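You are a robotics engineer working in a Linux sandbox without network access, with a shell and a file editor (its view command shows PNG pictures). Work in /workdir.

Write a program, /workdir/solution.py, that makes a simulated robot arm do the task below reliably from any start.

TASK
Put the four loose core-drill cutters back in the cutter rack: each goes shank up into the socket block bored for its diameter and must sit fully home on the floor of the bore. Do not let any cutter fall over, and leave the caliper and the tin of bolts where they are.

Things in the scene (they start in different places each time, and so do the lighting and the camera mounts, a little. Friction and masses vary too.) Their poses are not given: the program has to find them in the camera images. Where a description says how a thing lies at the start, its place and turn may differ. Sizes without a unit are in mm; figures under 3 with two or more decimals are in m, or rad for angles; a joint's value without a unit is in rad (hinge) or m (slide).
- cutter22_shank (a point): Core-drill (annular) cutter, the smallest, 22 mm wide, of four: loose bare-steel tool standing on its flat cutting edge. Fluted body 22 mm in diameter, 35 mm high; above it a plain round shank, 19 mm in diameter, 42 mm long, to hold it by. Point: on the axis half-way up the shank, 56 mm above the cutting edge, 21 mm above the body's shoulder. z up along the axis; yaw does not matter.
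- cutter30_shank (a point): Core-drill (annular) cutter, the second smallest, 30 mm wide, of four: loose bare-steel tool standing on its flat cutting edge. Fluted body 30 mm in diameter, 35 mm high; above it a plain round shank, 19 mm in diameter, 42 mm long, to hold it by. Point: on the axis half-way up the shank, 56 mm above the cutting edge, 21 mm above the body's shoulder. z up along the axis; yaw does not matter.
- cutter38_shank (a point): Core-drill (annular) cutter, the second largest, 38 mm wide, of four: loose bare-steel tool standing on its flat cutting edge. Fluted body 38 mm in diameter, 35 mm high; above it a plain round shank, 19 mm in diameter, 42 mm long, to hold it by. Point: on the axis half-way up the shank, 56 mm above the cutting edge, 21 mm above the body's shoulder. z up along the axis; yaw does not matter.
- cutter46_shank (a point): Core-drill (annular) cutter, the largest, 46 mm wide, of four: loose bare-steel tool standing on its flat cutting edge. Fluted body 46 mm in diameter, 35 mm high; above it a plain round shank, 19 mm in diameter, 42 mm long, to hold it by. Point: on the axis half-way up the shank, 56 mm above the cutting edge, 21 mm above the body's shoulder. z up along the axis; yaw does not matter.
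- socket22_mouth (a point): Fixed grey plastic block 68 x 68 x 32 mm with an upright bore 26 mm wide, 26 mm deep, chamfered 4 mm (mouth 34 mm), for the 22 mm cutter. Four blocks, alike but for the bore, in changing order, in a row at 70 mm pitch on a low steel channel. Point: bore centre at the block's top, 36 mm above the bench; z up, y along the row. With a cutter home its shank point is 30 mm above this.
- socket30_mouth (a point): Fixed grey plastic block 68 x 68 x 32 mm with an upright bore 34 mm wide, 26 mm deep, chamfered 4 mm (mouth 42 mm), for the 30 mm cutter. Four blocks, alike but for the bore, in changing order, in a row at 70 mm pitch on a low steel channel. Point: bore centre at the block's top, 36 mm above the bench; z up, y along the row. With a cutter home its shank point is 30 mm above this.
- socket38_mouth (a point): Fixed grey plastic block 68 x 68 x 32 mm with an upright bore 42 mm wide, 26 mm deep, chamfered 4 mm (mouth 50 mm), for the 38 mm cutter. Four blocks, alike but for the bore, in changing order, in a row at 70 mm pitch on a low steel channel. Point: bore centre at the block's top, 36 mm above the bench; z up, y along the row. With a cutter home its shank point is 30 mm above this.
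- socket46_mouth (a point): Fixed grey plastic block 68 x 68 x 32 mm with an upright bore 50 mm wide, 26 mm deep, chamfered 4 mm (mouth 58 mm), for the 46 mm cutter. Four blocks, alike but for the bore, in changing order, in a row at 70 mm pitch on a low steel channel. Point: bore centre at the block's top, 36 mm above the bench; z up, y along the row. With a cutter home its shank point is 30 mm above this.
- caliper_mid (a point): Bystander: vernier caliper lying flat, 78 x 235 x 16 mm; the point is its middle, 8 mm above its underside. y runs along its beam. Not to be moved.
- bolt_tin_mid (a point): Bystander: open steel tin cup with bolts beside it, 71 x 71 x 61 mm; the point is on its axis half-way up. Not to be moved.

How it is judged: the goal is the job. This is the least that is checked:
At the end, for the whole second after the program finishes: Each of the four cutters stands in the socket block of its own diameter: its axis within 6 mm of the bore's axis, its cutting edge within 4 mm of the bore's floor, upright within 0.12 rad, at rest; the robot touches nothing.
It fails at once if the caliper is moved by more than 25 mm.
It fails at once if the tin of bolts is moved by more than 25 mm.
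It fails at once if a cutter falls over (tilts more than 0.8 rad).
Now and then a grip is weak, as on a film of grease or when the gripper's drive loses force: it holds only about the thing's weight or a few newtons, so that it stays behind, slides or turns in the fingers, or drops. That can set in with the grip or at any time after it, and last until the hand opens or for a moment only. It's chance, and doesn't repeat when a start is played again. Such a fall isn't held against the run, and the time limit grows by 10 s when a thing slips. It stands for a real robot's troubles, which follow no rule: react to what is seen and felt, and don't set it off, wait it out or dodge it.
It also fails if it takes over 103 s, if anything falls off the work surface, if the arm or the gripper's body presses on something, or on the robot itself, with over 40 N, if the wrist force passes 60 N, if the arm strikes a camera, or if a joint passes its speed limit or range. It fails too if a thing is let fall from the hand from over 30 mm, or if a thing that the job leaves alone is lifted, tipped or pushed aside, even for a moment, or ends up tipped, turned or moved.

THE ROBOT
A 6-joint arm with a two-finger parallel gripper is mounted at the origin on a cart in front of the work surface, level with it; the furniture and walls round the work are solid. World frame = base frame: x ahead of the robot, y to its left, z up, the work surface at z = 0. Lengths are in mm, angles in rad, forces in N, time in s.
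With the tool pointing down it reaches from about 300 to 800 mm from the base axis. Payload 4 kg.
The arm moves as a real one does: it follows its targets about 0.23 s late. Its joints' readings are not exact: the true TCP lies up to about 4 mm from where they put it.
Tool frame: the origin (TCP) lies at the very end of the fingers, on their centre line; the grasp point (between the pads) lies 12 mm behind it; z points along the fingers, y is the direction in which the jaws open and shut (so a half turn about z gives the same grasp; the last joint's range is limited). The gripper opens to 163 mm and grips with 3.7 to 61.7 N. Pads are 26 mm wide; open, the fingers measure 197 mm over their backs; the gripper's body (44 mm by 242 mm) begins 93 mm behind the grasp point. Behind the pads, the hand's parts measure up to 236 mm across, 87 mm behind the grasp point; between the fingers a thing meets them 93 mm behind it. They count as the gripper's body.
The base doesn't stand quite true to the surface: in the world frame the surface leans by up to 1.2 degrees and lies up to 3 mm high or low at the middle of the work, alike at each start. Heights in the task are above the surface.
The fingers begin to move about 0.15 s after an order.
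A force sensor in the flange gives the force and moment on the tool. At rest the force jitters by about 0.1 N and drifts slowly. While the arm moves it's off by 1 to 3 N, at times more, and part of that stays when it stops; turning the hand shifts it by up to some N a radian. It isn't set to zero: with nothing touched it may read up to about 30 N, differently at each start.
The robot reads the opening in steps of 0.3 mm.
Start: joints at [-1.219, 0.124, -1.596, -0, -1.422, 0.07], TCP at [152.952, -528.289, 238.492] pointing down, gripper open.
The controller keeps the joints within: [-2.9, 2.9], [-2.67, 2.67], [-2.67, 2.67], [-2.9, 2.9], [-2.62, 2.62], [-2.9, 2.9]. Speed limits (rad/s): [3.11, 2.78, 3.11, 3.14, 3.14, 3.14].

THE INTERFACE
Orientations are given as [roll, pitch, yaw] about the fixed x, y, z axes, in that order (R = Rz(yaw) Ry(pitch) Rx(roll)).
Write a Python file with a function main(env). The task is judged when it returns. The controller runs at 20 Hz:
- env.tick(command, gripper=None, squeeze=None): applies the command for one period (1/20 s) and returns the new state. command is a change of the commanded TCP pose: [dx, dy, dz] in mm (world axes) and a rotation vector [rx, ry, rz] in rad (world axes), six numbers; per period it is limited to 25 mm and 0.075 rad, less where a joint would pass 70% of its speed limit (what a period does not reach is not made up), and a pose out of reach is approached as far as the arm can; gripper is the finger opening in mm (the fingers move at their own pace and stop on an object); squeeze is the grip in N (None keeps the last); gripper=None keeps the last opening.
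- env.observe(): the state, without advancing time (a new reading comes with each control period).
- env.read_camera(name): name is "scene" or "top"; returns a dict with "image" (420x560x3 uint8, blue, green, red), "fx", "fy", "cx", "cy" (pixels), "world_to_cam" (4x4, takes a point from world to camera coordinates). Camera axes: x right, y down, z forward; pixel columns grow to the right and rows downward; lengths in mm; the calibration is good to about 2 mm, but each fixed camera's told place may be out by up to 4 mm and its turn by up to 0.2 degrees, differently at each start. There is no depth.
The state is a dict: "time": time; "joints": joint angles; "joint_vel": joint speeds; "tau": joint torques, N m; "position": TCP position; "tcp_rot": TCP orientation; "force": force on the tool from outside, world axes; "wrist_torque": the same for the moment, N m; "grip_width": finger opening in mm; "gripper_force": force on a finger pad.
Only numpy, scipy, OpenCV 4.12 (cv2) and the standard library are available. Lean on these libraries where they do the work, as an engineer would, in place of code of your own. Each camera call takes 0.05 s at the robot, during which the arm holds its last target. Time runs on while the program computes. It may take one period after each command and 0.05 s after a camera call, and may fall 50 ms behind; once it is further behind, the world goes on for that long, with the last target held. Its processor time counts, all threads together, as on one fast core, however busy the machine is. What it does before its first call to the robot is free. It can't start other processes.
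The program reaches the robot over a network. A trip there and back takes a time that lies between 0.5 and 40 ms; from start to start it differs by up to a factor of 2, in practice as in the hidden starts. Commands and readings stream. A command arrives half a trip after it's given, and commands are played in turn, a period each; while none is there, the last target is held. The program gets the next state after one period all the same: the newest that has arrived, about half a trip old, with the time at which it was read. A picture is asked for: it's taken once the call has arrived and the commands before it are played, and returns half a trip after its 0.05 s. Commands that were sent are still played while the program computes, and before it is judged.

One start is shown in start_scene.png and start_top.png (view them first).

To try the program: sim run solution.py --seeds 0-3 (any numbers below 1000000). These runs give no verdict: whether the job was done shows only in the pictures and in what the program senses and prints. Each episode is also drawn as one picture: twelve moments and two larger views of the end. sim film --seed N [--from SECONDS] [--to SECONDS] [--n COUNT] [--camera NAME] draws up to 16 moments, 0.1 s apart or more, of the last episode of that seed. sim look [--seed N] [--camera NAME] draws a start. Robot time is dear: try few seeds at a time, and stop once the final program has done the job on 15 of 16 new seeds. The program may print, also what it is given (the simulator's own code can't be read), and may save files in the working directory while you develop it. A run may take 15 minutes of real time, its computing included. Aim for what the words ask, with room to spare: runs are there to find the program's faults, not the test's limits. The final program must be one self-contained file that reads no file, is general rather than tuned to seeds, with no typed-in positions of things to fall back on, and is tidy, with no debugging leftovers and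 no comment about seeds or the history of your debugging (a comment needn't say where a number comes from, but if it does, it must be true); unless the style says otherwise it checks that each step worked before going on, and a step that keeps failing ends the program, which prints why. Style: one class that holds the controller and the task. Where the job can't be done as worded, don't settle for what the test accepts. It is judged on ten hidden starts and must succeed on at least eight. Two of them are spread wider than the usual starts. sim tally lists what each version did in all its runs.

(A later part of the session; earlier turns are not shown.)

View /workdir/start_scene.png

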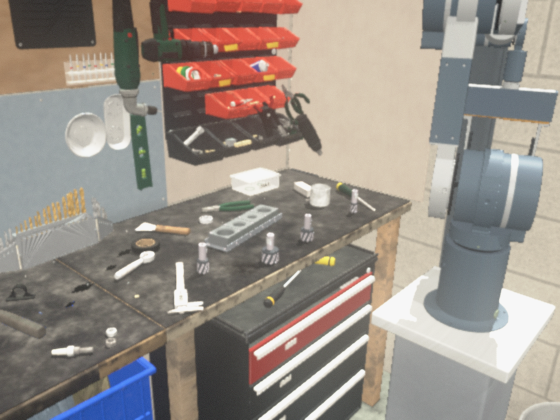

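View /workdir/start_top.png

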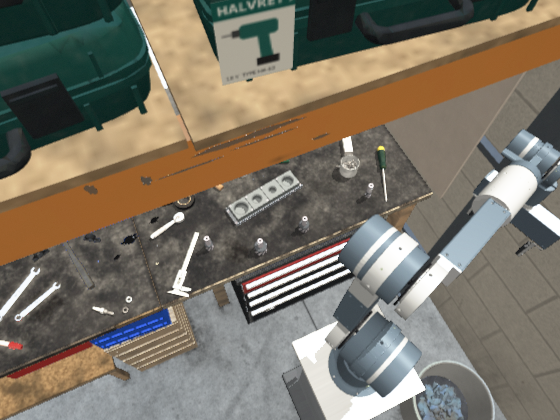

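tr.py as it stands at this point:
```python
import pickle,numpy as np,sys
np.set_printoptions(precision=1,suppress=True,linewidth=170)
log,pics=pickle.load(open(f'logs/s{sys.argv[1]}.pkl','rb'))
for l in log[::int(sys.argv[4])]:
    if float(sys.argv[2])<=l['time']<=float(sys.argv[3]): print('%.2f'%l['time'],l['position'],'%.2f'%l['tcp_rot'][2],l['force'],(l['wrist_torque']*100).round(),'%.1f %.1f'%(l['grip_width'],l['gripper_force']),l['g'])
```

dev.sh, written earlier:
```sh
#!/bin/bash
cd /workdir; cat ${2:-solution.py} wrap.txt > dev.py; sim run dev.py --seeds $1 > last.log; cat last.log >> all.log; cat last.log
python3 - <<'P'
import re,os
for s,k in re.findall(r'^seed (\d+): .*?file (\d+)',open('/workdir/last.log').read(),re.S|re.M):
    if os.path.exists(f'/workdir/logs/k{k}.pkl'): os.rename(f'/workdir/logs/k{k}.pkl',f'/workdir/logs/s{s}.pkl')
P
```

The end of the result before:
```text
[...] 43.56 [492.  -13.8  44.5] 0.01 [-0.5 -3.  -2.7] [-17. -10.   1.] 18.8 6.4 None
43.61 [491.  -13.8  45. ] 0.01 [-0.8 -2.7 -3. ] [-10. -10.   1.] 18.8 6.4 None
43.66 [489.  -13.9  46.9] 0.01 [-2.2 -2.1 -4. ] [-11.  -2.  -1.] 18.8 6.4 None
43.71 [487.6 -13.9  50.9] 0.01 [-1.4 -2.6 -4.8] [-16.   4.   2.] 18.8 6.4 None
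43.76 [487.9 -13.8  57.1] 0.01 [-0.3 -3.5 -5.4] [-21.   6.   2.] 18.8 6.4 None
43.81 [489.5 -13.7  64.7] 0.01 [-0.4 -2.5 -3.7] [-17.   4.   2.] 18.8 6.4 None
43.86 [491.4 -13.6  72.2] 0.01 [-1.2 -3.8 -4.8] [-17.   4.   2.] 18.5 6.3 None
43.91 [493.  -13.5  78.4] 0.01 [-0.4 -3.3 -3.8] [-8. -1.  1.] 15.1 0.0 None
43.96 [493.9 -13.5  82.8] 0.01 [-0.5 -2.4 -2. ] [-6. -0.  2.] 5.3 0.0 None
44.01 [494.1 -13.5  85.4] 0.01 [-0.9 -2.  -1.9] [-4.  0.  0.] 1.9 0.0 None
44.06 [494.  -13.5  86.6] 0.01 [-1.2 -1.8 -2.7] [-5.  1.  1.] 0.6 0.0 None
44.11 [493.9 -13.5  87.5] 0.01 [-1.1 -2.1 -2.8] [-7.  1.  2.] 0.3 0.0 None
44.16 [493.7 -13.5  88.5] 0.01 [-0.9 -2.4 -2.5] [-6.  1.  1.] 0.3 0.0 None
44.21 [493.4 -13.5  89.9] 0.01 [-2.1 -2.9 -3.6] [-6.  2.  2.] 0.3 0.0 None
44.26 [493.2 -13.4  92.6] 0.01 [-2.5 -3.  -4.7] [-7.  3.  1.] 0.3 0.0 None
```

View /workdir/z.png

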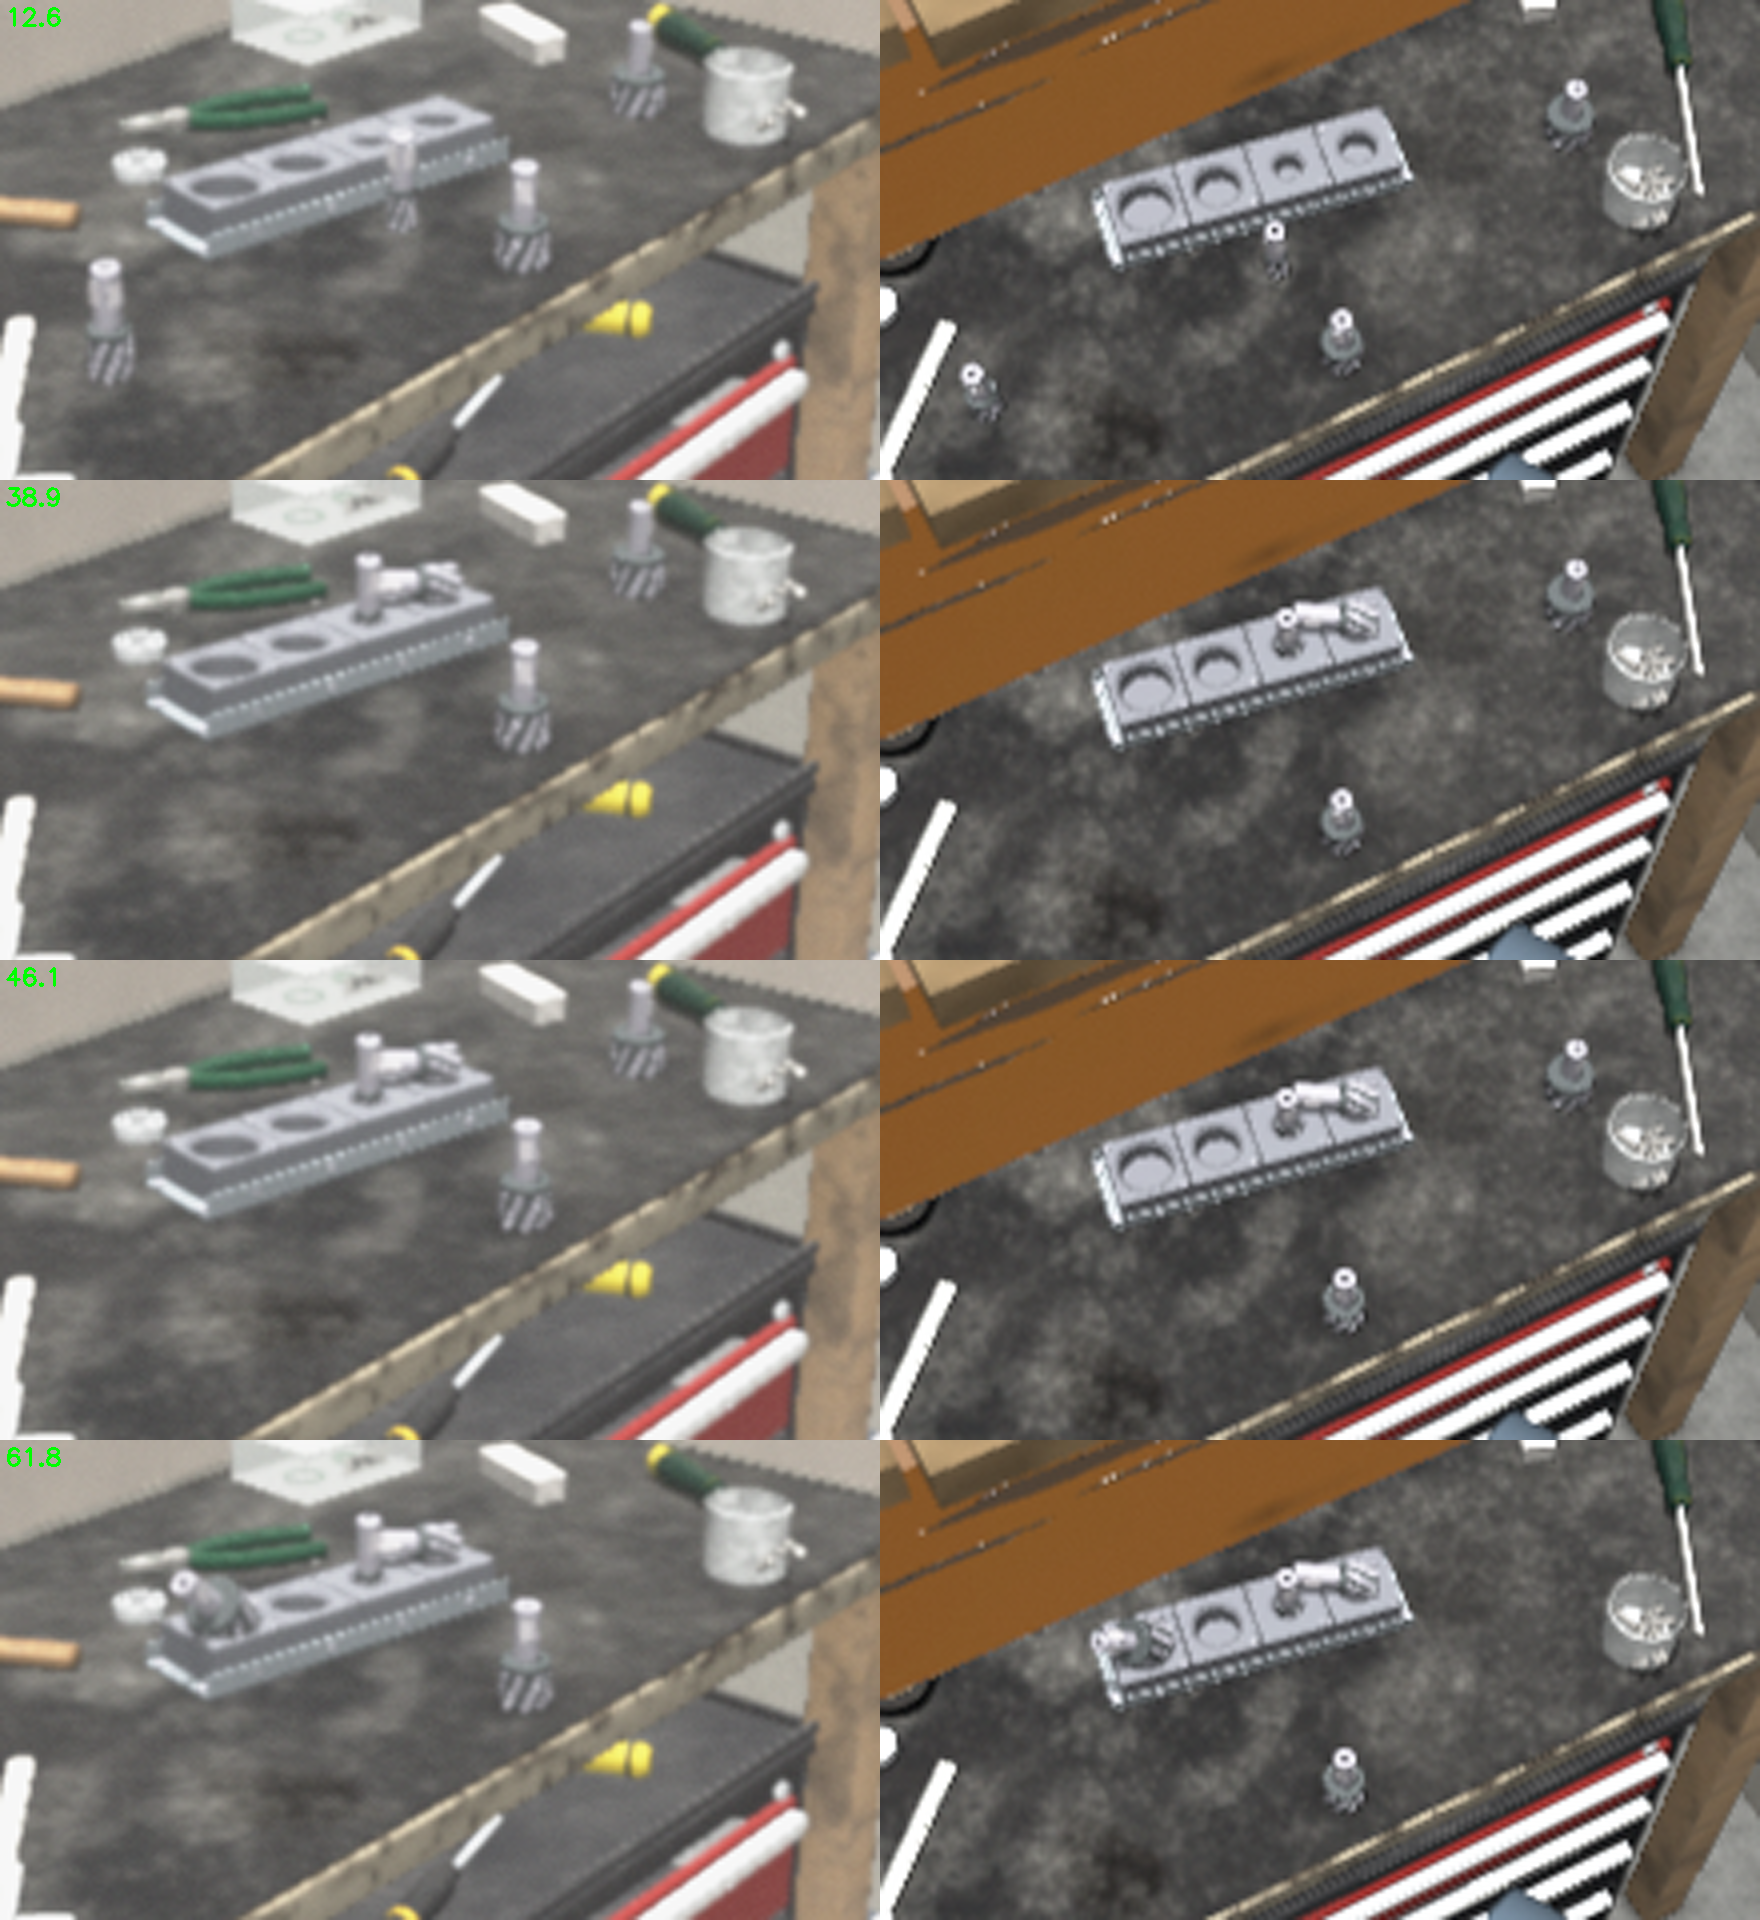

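```bash
cd /workdir; cat solution.py > exp.py; cat >> exp.py <<'E'

class Exp(CutterRacker):
    def wrench(self):
        r=[]
        for _ in range(4):
            self.step(); r.append(np.r_[self.force(), self.state['wrist_torque']*100])
        return np.mean(r,0)
    def run(self):
        self.survey(); self.calibrate()
        for size in SIZES:
            self.pick(size); self.carry(self.plan_carry(size)); c=self.sockets[size]
            if size in (22,46):
                for d in [(4,0),(-4,0),(0,4),(0,-4),(8,0),(0,-8)][:6 if size==22 else 5]:
                    self.move([*(c+d),39+GRIP_HEIGHT],speed=60); self.settle(); z=self.wrench()
                    f=self.lower([(29+GRIP_HEIGHT,12)],z[:3],4); w=self.wrench()-z
                    self.log(f"{size} {d} {self.position()-[*c,GRIP_HEIGHT]} {f} {w}")
                    self.move([*self.target[:2],39+GRIP_HEIGHT],speed=60)
                self.move([*c,39+GRIP_HEIGHT],speed=60)
            else:
                self.move(self.target+((4.5,0,0) if size==30 else (0,4.5,0)))
            self.settle()
            if not self.insert():
                self.step(squeeze=20); self.move(self.target+(0,0,8)); self.move([*c,self.target[2]]); self.settle(); self.insert()
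            self.cutters[size]=c; self.seated.add(size); self.step(squeeze=20); self.open_fingers(36)
        self.rise()
CutterRacker=Exp
E
./dev.sh 7 exp.py
```

```text
seed 7: ran (56.51 s, 0.58 s of it while the program computed)
  peaks (forces smoothed over 0.04 s; joint_speed as a share of its limit): {'wrist_N': 25.43, 'joint_speed': 0.4}
  printed:
    file 176448
    [ 12.8 s] arm minus camera: [-1. -4.] (cutter 46, 0.96)
    [ 22.4 s] 22 (4, 0) [ 4.3 -0.1 35.5] [-0.8 -0.1  4.6] [-1.7  0.4  8.2  6.6 37.3  0. ]
    [ 24.3 s] 22 (-4, 0) [-2.4  0.  35.6] [0.7 0.1 9.8] [  0.9  -0.2  20.9 -19.1  -6.3   0.9]
    [ 26.2 s] 22 (0, 4) [ 1.4  4.2 35.6] [-0.8 -0.6  5.6] [ -1.5  -1.4   9.8 -25.4  33.9   1.6]
    [ 28.4 s] 22 (0, -4) [ 2.2 -3.8 35.7] [-0.9  2.1 15.7] [-1.6  3.1 22.8 59.6 31.   0.2]
    [ 30.5 s] 22 (8, 0) [ 9.5  0.2 35.9] [-0.9  0.6  6. ] [-2.9  0.3 12.9  3.6 50.8  1. ]
    [ 32.7 s] 22 (0, -8) [ 1.1 -7.8 35.8] [-0.9  2.7 22.1] [-2.   3.  25.4 59.  47.2 -0.5]
    [ 36.0 s] stop at 9.9 [-0.7  1.2  6.3]
    [ 45.5 s] stop at 35.9 [-2.2  0.6  9.5]
    [ 47.0 s] loose: stop at 27.4 [-3.7  0.5 24.3]
    [ 50.1 s] stop at 7.3 None
    [ 55.2 s] stopped: the cutter has slipped out of the fingers
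seed 7 drawn, picture: /workdir/pics/film_40_7.png
1 run
```

```bash
cd /workdir; python3 tr.py 7 54.2 55.4 1; python3 tr.py 7 23 25 1;  sim film --seed 7 --from 54.5 --to 56.5 --n 6
```

```text
54.24 [567.  217.2  47.2] 0.01 [-2.3 -4.   0.8] [-10.   4.  -3.] 25.7 0.0 16.11
54.29 [567.  217.2  47.1] 0.01 [-2.  -4.3  0.6] [-10.   3.  -2.] 23.2 0.0 13.61
54.34 [567.  217.2  47. ] 0.01 [-1.9 -4.1  0.9] [-8.  3. -3.] 20.7 0.0 11.11
54.39 [567.  217.2  47. ] 0.01 [-1.9 -5.1  2.6] [-23.   0.  -2.] 18.5 20.1 8.61
54.44 [567.  217.2  47. ] 0.01 [-2.2 -4.6  2. ] [-23.   1.  -2.] 18.5 20.0 6.109999999999999
54.49 [567.  217.2  47. ] 0.01 [-2.1 -4.7  2.2] [-22.   1.  -1.] 18.5 20.0 3.6099999999999994
54.54 [567.  217.2  47. ] 0.01 [-2.  -4.8  2.2] [-21.   0.  -1.] 18.5 20.0 1.1099999999999994
54.59 [567.  217.2  47. ] 0.01 [-1.9 -4.8  1.9] [-16.  -0.  -2.] 18.5 11.0 0
54.64 [567.  217.2  47. ] 0.01 [-2.  -4.7  1.8] [-15.  -0.  -2.] 18.8 9.3 None
54.69 [567.  217.2  47. ] 0.01 [-2.  -4.6  1.7] [-15.  -1.  -2.] 18.8 9.1 None
54.74 [567.  217.2  47. ] 0.01 [-2.2 -4.6  1.8] [-15.   0.  -3.] 18.8 9.1 None
54.79 [567.  217.2  47. ] 0.01 [-1.5 -4.6  1.3] [-14.  -4.  -2.] 18.8 9.1 None
54.84 [566.2 216.9  47.3] 0.01 [-0.8 -4.2 -1.4] [-4. -6. -2.] 18.8 9.1 None
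54.89 [564.4 216.1  49. ] 0.01 [-1.6 -4.4 -2.4] [-6. -1. -3.] 18.8 9.1 None
54.94 [563.2 215.6  52.7] 0.01 [-3.  -4.8 -1.8] [-7.  6. -3.] 18.8 9.1 None
54.99 [563.3 215.7  58.9] 0.01 [-3.  -5.9 -1.8] [-17.   5.  -3.] 18.8 9.1 None
55.04 [564.4 216.2  66.6] 0.01 [-2.9 -4.7  0. ] [-17.   6.  -2.] 18.5 9.1 None
55.09 [566.1 217.   74.3] 0.01 [-2.8 -4.8 -0.6] [-15.   7.  -3.] 18.5 9.1 None
55.14 [567.5 217.6  80.8] 0.01 [-0.7 -5.1  0.1] [-11.   1.  -2.] 14.8 0.0 None
55.19 [568.3 218.   85.4] 0.01 [-2.3 -4.4  0.7] [-9.  4. -2.] 5.3 0.0 None
23.04 [664.9 -19.2  79.6] 0.01 [-1.8 -4.3 -1.3] [-10.   3.  -3.] 18.5 20.0 None
23.09 [663.2 -19.2  80. ] 0.01 [-2.4 -3.8 -0.4] [-10.   4.  -2.] 18.5 20.0 None
23.14 [661.8 -19.3  80.7] 0.01 [-2.4 -3.8 -0.7] [-10.   5.  -3.] 18.5 20.0 None
23.19 [660.9 -19.3  81.4] 0.01 [-1.8 -3.3 -0.9] [-8.  5. -2.] 18.5 20.0 None
23.24 [660.4 -19.3  82. ] 0.01 [-1.8 -3.8 -0.8] [-10.   4.  -3.] 18.5 20.0 None
23.29 [660.2 -19.3  82.3] 0.01 [-2.  -4.6 -1.5] [-11.   3.  -3.] 18.5 20.0 None
23.34 [660.3 -19.3  82.4] 0.01 [-1.5 -4.2 -1.6] [-11.   3.  -3.] 18.5 20.0 None
23.39 [660.3 -19.3  82.3] 0.01 [-2.1 -4.3 -1.4] [-10.   3.  -1.] 18.5 20.0 None
23.44 [660.1 -19.3  82.1] 0.01 [-2.1 -4.3 -1.6] [-11.   4.  -1.] 18.5 20.0 None
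23.49 [660.  -19.3  82. ] 0.01 [-2.3 -4.1 -1.7] [-10.   5.  -2.] 18.5 20.0 None
23.54 [660.  -19.3  81.9] 0.01 [-2.7 -4.  -1.7] [-12.   5.  -2.] 18.5 20.0 None
23.59 [660.  -19.3  81.8] 0.01 [-2.1 -4.1 -1.6] [-11.   4.  -2.] 18.5 20.0 None
23.64 [660.  -19.3  81.6] 0.01 [-2.1 -4.  -1.6] [-11.   4.  -1.] 18.5 20.0 None
23.69 [660.1 -19.3  81.5] 0.01 [-1.8 -4.2 -1.7] [-11.   3.  -2.] 18.5 20.0 None
23.74 [660.1 -19.3  81.3] 0.01 [-1.3 -4.  -1.5] [-10.   2.  -3.] 18.5 20.0 None
23.79 [660.2 -19.3  81.1] 0.01 [-1.7 -4.1 -1.6] [-9.  4. -3.] 18.5 20.0 None
23.84 [660.3 -19.3  80.9] 0.01 [-1.8 -4.2 -1.5] [-11.   4.  -3.] 18.5 20.0 None
23.89 [660.4 -19.3  80.7] 0.01 [-1.6 -4.2 -1.5] [-10.   3.  -3.] 18.5 20.0 None
23.94 [660.5 -19.3  80.5] 0.01 [-1.8 -4.1 -1.8] [-10.   4.  -3.] 18.5 20.0 None
23.99 [660.6 -19.3  80.2] 0.01 [-2.  -4.  -1.6] [-10.   5.  -2.] 18.5 20.0 None
24.04 [660.6 -19.3  79.7] 0.01 [-2.5 -4.6 -1.6] [-11.   5.  -2.] 18.5 20.0 None
24.09 [660.8 -19.1  79.2] 0.01 [-1.2 -4.4  8.3] [-11.  -7.  -3.] 18.5 20.0 None
24.14 [661.3 -19.   78.9] 0.01 [-0.7 -5.  19.1] [-24. -10.  -2.] 18.5 20.0 None
24.19 [661.4 -19.   78.9] 0.01 [-0.7 -4.8 19.3] [-30.  -3.  -1.] 18.5 20.0 None
24.24 [661.4 -19.   78.9] 0.01 [-0.9 -4.9 19.3] [-29.  -3.  -1.] 18.5 20.0 None
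24.29 [661.4 -19.   78.9] 0.01 [-1.  -4.7 19.5] [-29.  -3.  -2.] 18.5 20.0 None
24.34 [661.4 -19.   78.9] 0.01 [-0.9 -4.8 19.2] [-30.  -3.  -1.] 18.5 20.0 None
24.39 [661.4 -19.   78.9] 0.01 [-0.8 -4.8 19.3] [-29.  -4.  -2.] 18.5 20.0 None
24.44 [661.4 -19.   78.9] 0.01 [-0.9 -4.8 19.4] [-30.  -3.  -1.] 18.5 20.0 None
24.49 [661.4 -19.   78.9] 0.01 [-0.7 -4.9 19.4] [-29.  -9.  -2.] 18.5 20.0 None
24.54 [661.2 -19.   78.9] 0.01 [-0.2 -5.1 19.3] [-29. -18.  -2.] 18.5 20.0 None
24.59 [661. -19.  79.] 0.01 [-0.3 -4.7 16.2] [-32. -21.  -2.] 18.5 20.0 None
24.64 [660.8 -19.   79.1] 0.01 [-0.6 -5.  13.5] [-34. -27.  -1.] 18.5 20.0 None
24.69 [660.6 -19.   79.1] 0.01 [-0.1 -5.4 11.2] [-37. -35.  -0.] 18.5 20.0 None
24.74 [660.3 -19.   79.2] 0.01 [-0.3 -4.6  9.5] [-20. -31.  -2.] 18.5 20.0 None
24.79 [660.1 -19.   79.2] 0.01 [ 0.  -4.6  9.3] [-17. -31.  -3.] 18.5 20.0 None
24.84 [659.9 -18.8  79.2] 0.01 [-1.3 -4.8  4.4] [-24. -13.  -2.] 18.5 20.0 None
24.89 [659.6 -18.5  79.4] 0.01 [-1.8 -4.5 -1.2] [-11.   2.  -4.] 18.5 20.0 None
24.94 [659.7 -17.9  79.9] 0.01 [-1.4 -4.2 -0.8] [-11.   4.  -3.] 18.5 20.0 None
24.99 [660.5 -17.2  80.6] 0.01 [-2.  -4.7 -0.4] [-9.  4. -4.] 18.5 20.0 None
picture: /workdir/pics/part_0_7.png
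```

```bash
cd /workdir; cat solution.py > exp.py; cat >> exp.py <<'E'

class Exp(CutterRacker):
    def wrench(self):
        r=[]
        for _ in range(5):
            self.step(); r.append(np.r_[self.force(), self.state['wrist_torque']*100])
        return np.mean(r,0)
    def run(self):
        self.survey(); self.calibrate()
        for size in (22,46):
            self.pick(size); self.carry(self.plan_carry(size)); c=self.sockets[size]
            for d in [(0,1.7),(0,2.5),(0,3.3),(0,5),(0,-1.7),(0,-2.5),(0,-3.3),(0,-5),(3,0),(-3,0),(-5,0)]:
                    self.move([*(c+d),45+GRIP_HEIGHT],speed=60); self.lower([(39+GRIP_HEIGHT,20)],self.force(),50); z=self.wrench()
                    f=self.lower([(28+GRIP_HEIGHT,12)],z[:3],5); self.step(); w=self.wrench()-z
                    self.log(f"{size} {d} {self.position()-[*c,GRIP_HEIGHT]} {w}")
                    self.move([*self.target[:2],45+GRIP_HEIGHT],speed=60)
            self.move([*c,50+GRIP_HEIGHT],speed=60); self.settle()
            if not self.insert(): return
            self.cutters[size]=c; self.seated.add(size); self.step(squeeze=20); self.open_fingers(36)
        self.rise()
CutterRacker=Exp
E
./dev.sh 3 exp.py
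```

```text
seed 3: ran (19.36 s, 0.58 s of it while the program computed)
  peaks (forces smoothed over 0.04 s; joint_speed as a share of its limit): {'wrist_N': 1.4, 'joint_speed': 0.4}
  printed:
    file 297711
    [ 12.7 s] arm minus camera: [1.5 0.5] (cutter 38, 0.93)
    [ 18.0 s] stopped: the cutter has slipped out of the fingers
seed 3 drawn, picture: /workdir/pics/film_41_3.png
1 run
```

```bash
cd /workdir; python3 tr.py 3 16.6 18.2 1; sim film --seed 3 --from 17.5 --to 19.3 --n 4
```

```text
16.64 [579.  135.5  47.9] 0.01 [-0.3  0.5  0.7] [-0. -0.  1.] 36.1 0.0 None
16.69 [579.2 135.6  47.3] 0.01 [-0.1 -0.2  0.1] [ 0. -1.  1.] 36.1 0.0 None
16.74 [579.3 135.6  47. ] 0.01 [ 0.3 -0.3  0.1] [-1. -1.  0.] 36.1 0.0 33.61
16.79 [579.5 135.7  46.8] 0.01 [-0.1  0.1  0.1] [-1. -1.  1.] 36.1 0.0 31.11
16.84 [579.6 135.7  46.7] 0.01 [ 0.2  0.3 -0.1] [-1. -2. -0.] 36.1 0.0 28.61
16.89 [579.7 135.7  46.6] 0.01 [-0.4  0.2 -0.1] [ 0. -1.  1.] 34.9 0.0 26.11
16.94 [579.6 135.7  46.5] 0.01 [-0.4  0.8  0.3] [ 1. -2.  0.] 33.0 0.0 23.61
16.99 [579.6 135.7  46.3] 0.01 [0.1 0.2 0.3] [-1. -1.  0.] 30.5 0.0 21.11
17.04 [579.6 135.7  46.2] 0.01 [0.  0.4 0.5] [-1. -2.  0.] 28.3 0.0 18.61
17.09 [579.5 135.7  46. ] 0.01 [0.3 0.6 0.6] [-1. -2.  1.] 25.7 0.0 16.11
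17.14 [579.5 135.7  46. ] 0.01 [0.4 0.7 0.1] [-1. -2.  0.] 23.2 0.0 13.61
17.19 [579.5 135.7  45.9] 0.01 [0.6 0.9 0.8] [ 4. -1.  1.] 20.7 0.1 11.11
17.24 [579.5 135.7  45.9] 0.01 [0.3 0.3 0.1] [-3. -1. -1.] 18.5 20.0 8.61
17.29 [579.5 135.7  45.9] 0.01 [0.5 0.3 1. ] [-3. -2.  2.] 18.5 19.9 6.109999999999999
17.34 [579.5 135.7  45.9] 0.01 [0.5 0.5 1.2] [-5. -2.  1.] 18.5 19.9 3.6099999999999994
17.39 [579.5 135.7  45.9] 0.01 [0.4 0.5 1.1] [-5. -3.  1.] 18.5 19.9 1.1099999999999994
17.44 [579.5 135.7  45.8] 0.01 [0.3 0.8 0.6] [ 3. -2.  1.] 18.8 6.7 0
17.49 [579.5 135.7  45.8] 0.01 [0.5 0.9 0.5] [ 4. -1.  1.] 18.8 4.2 None
17.54 [579.5 135.7  45.8] 0.01 [0.4 0.7 0.4] [ 2. -3. -0.] 18.8 3.9 None
17.59 [579.5 135.7  45.8] 0.01 [0.6 0.8 0.3] [ 3. -2.  1.] 18.8 3.9 None
17.64 [579.5 135.7  45.8] 0.01 [0.7 0.9 0.3] [ 5. -4.  0.] 18.8 3.9 None
17.69 [578.7 135.5  46.2] 0.01 [1.5 0.6 0.3] [ 4. -9. -1.] 18.8 3.9 None
17.74 [576.8 135.   48. ] 0.01 [ 1.2  0.1 -0.7] [ 2. -4.  1.] 18.8 3.9 None
17.79 [575.6 134.6  51.8] 0.01 [ 0.9  1.  -0.9] [ 1. -1.  1.] 18.8 3.9 None
17.84 [575.7 134.7  58. ] 0.01 [-1.3  1.5 -1.4] [-6.  1. -0.] 18.8 3.9 None
17.89 [577.  135.1  65.7] 0.01 [-0.5  0.2 -0.6] [-7. -0.  1.] 18.8 3.9 None
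17.94 [578.7 135.6  73.4] 0.01 [ 0.2  0.2 -0.1] [-4. -1. -1.] 18.5 3.9 None
17.99 [580.2 136.1  79.8] 0.01 [ 1.5 -0.1  0.2] [-3. -1.  0.] 15.1 0.0 None
18.04 [581.  136.3  84.3] 0.01 [ 0.3 -0.9  0.9] [-2. -3. -1.] 5.3 0.0 None
picture: /workdir/pics/part_1_3.png
```

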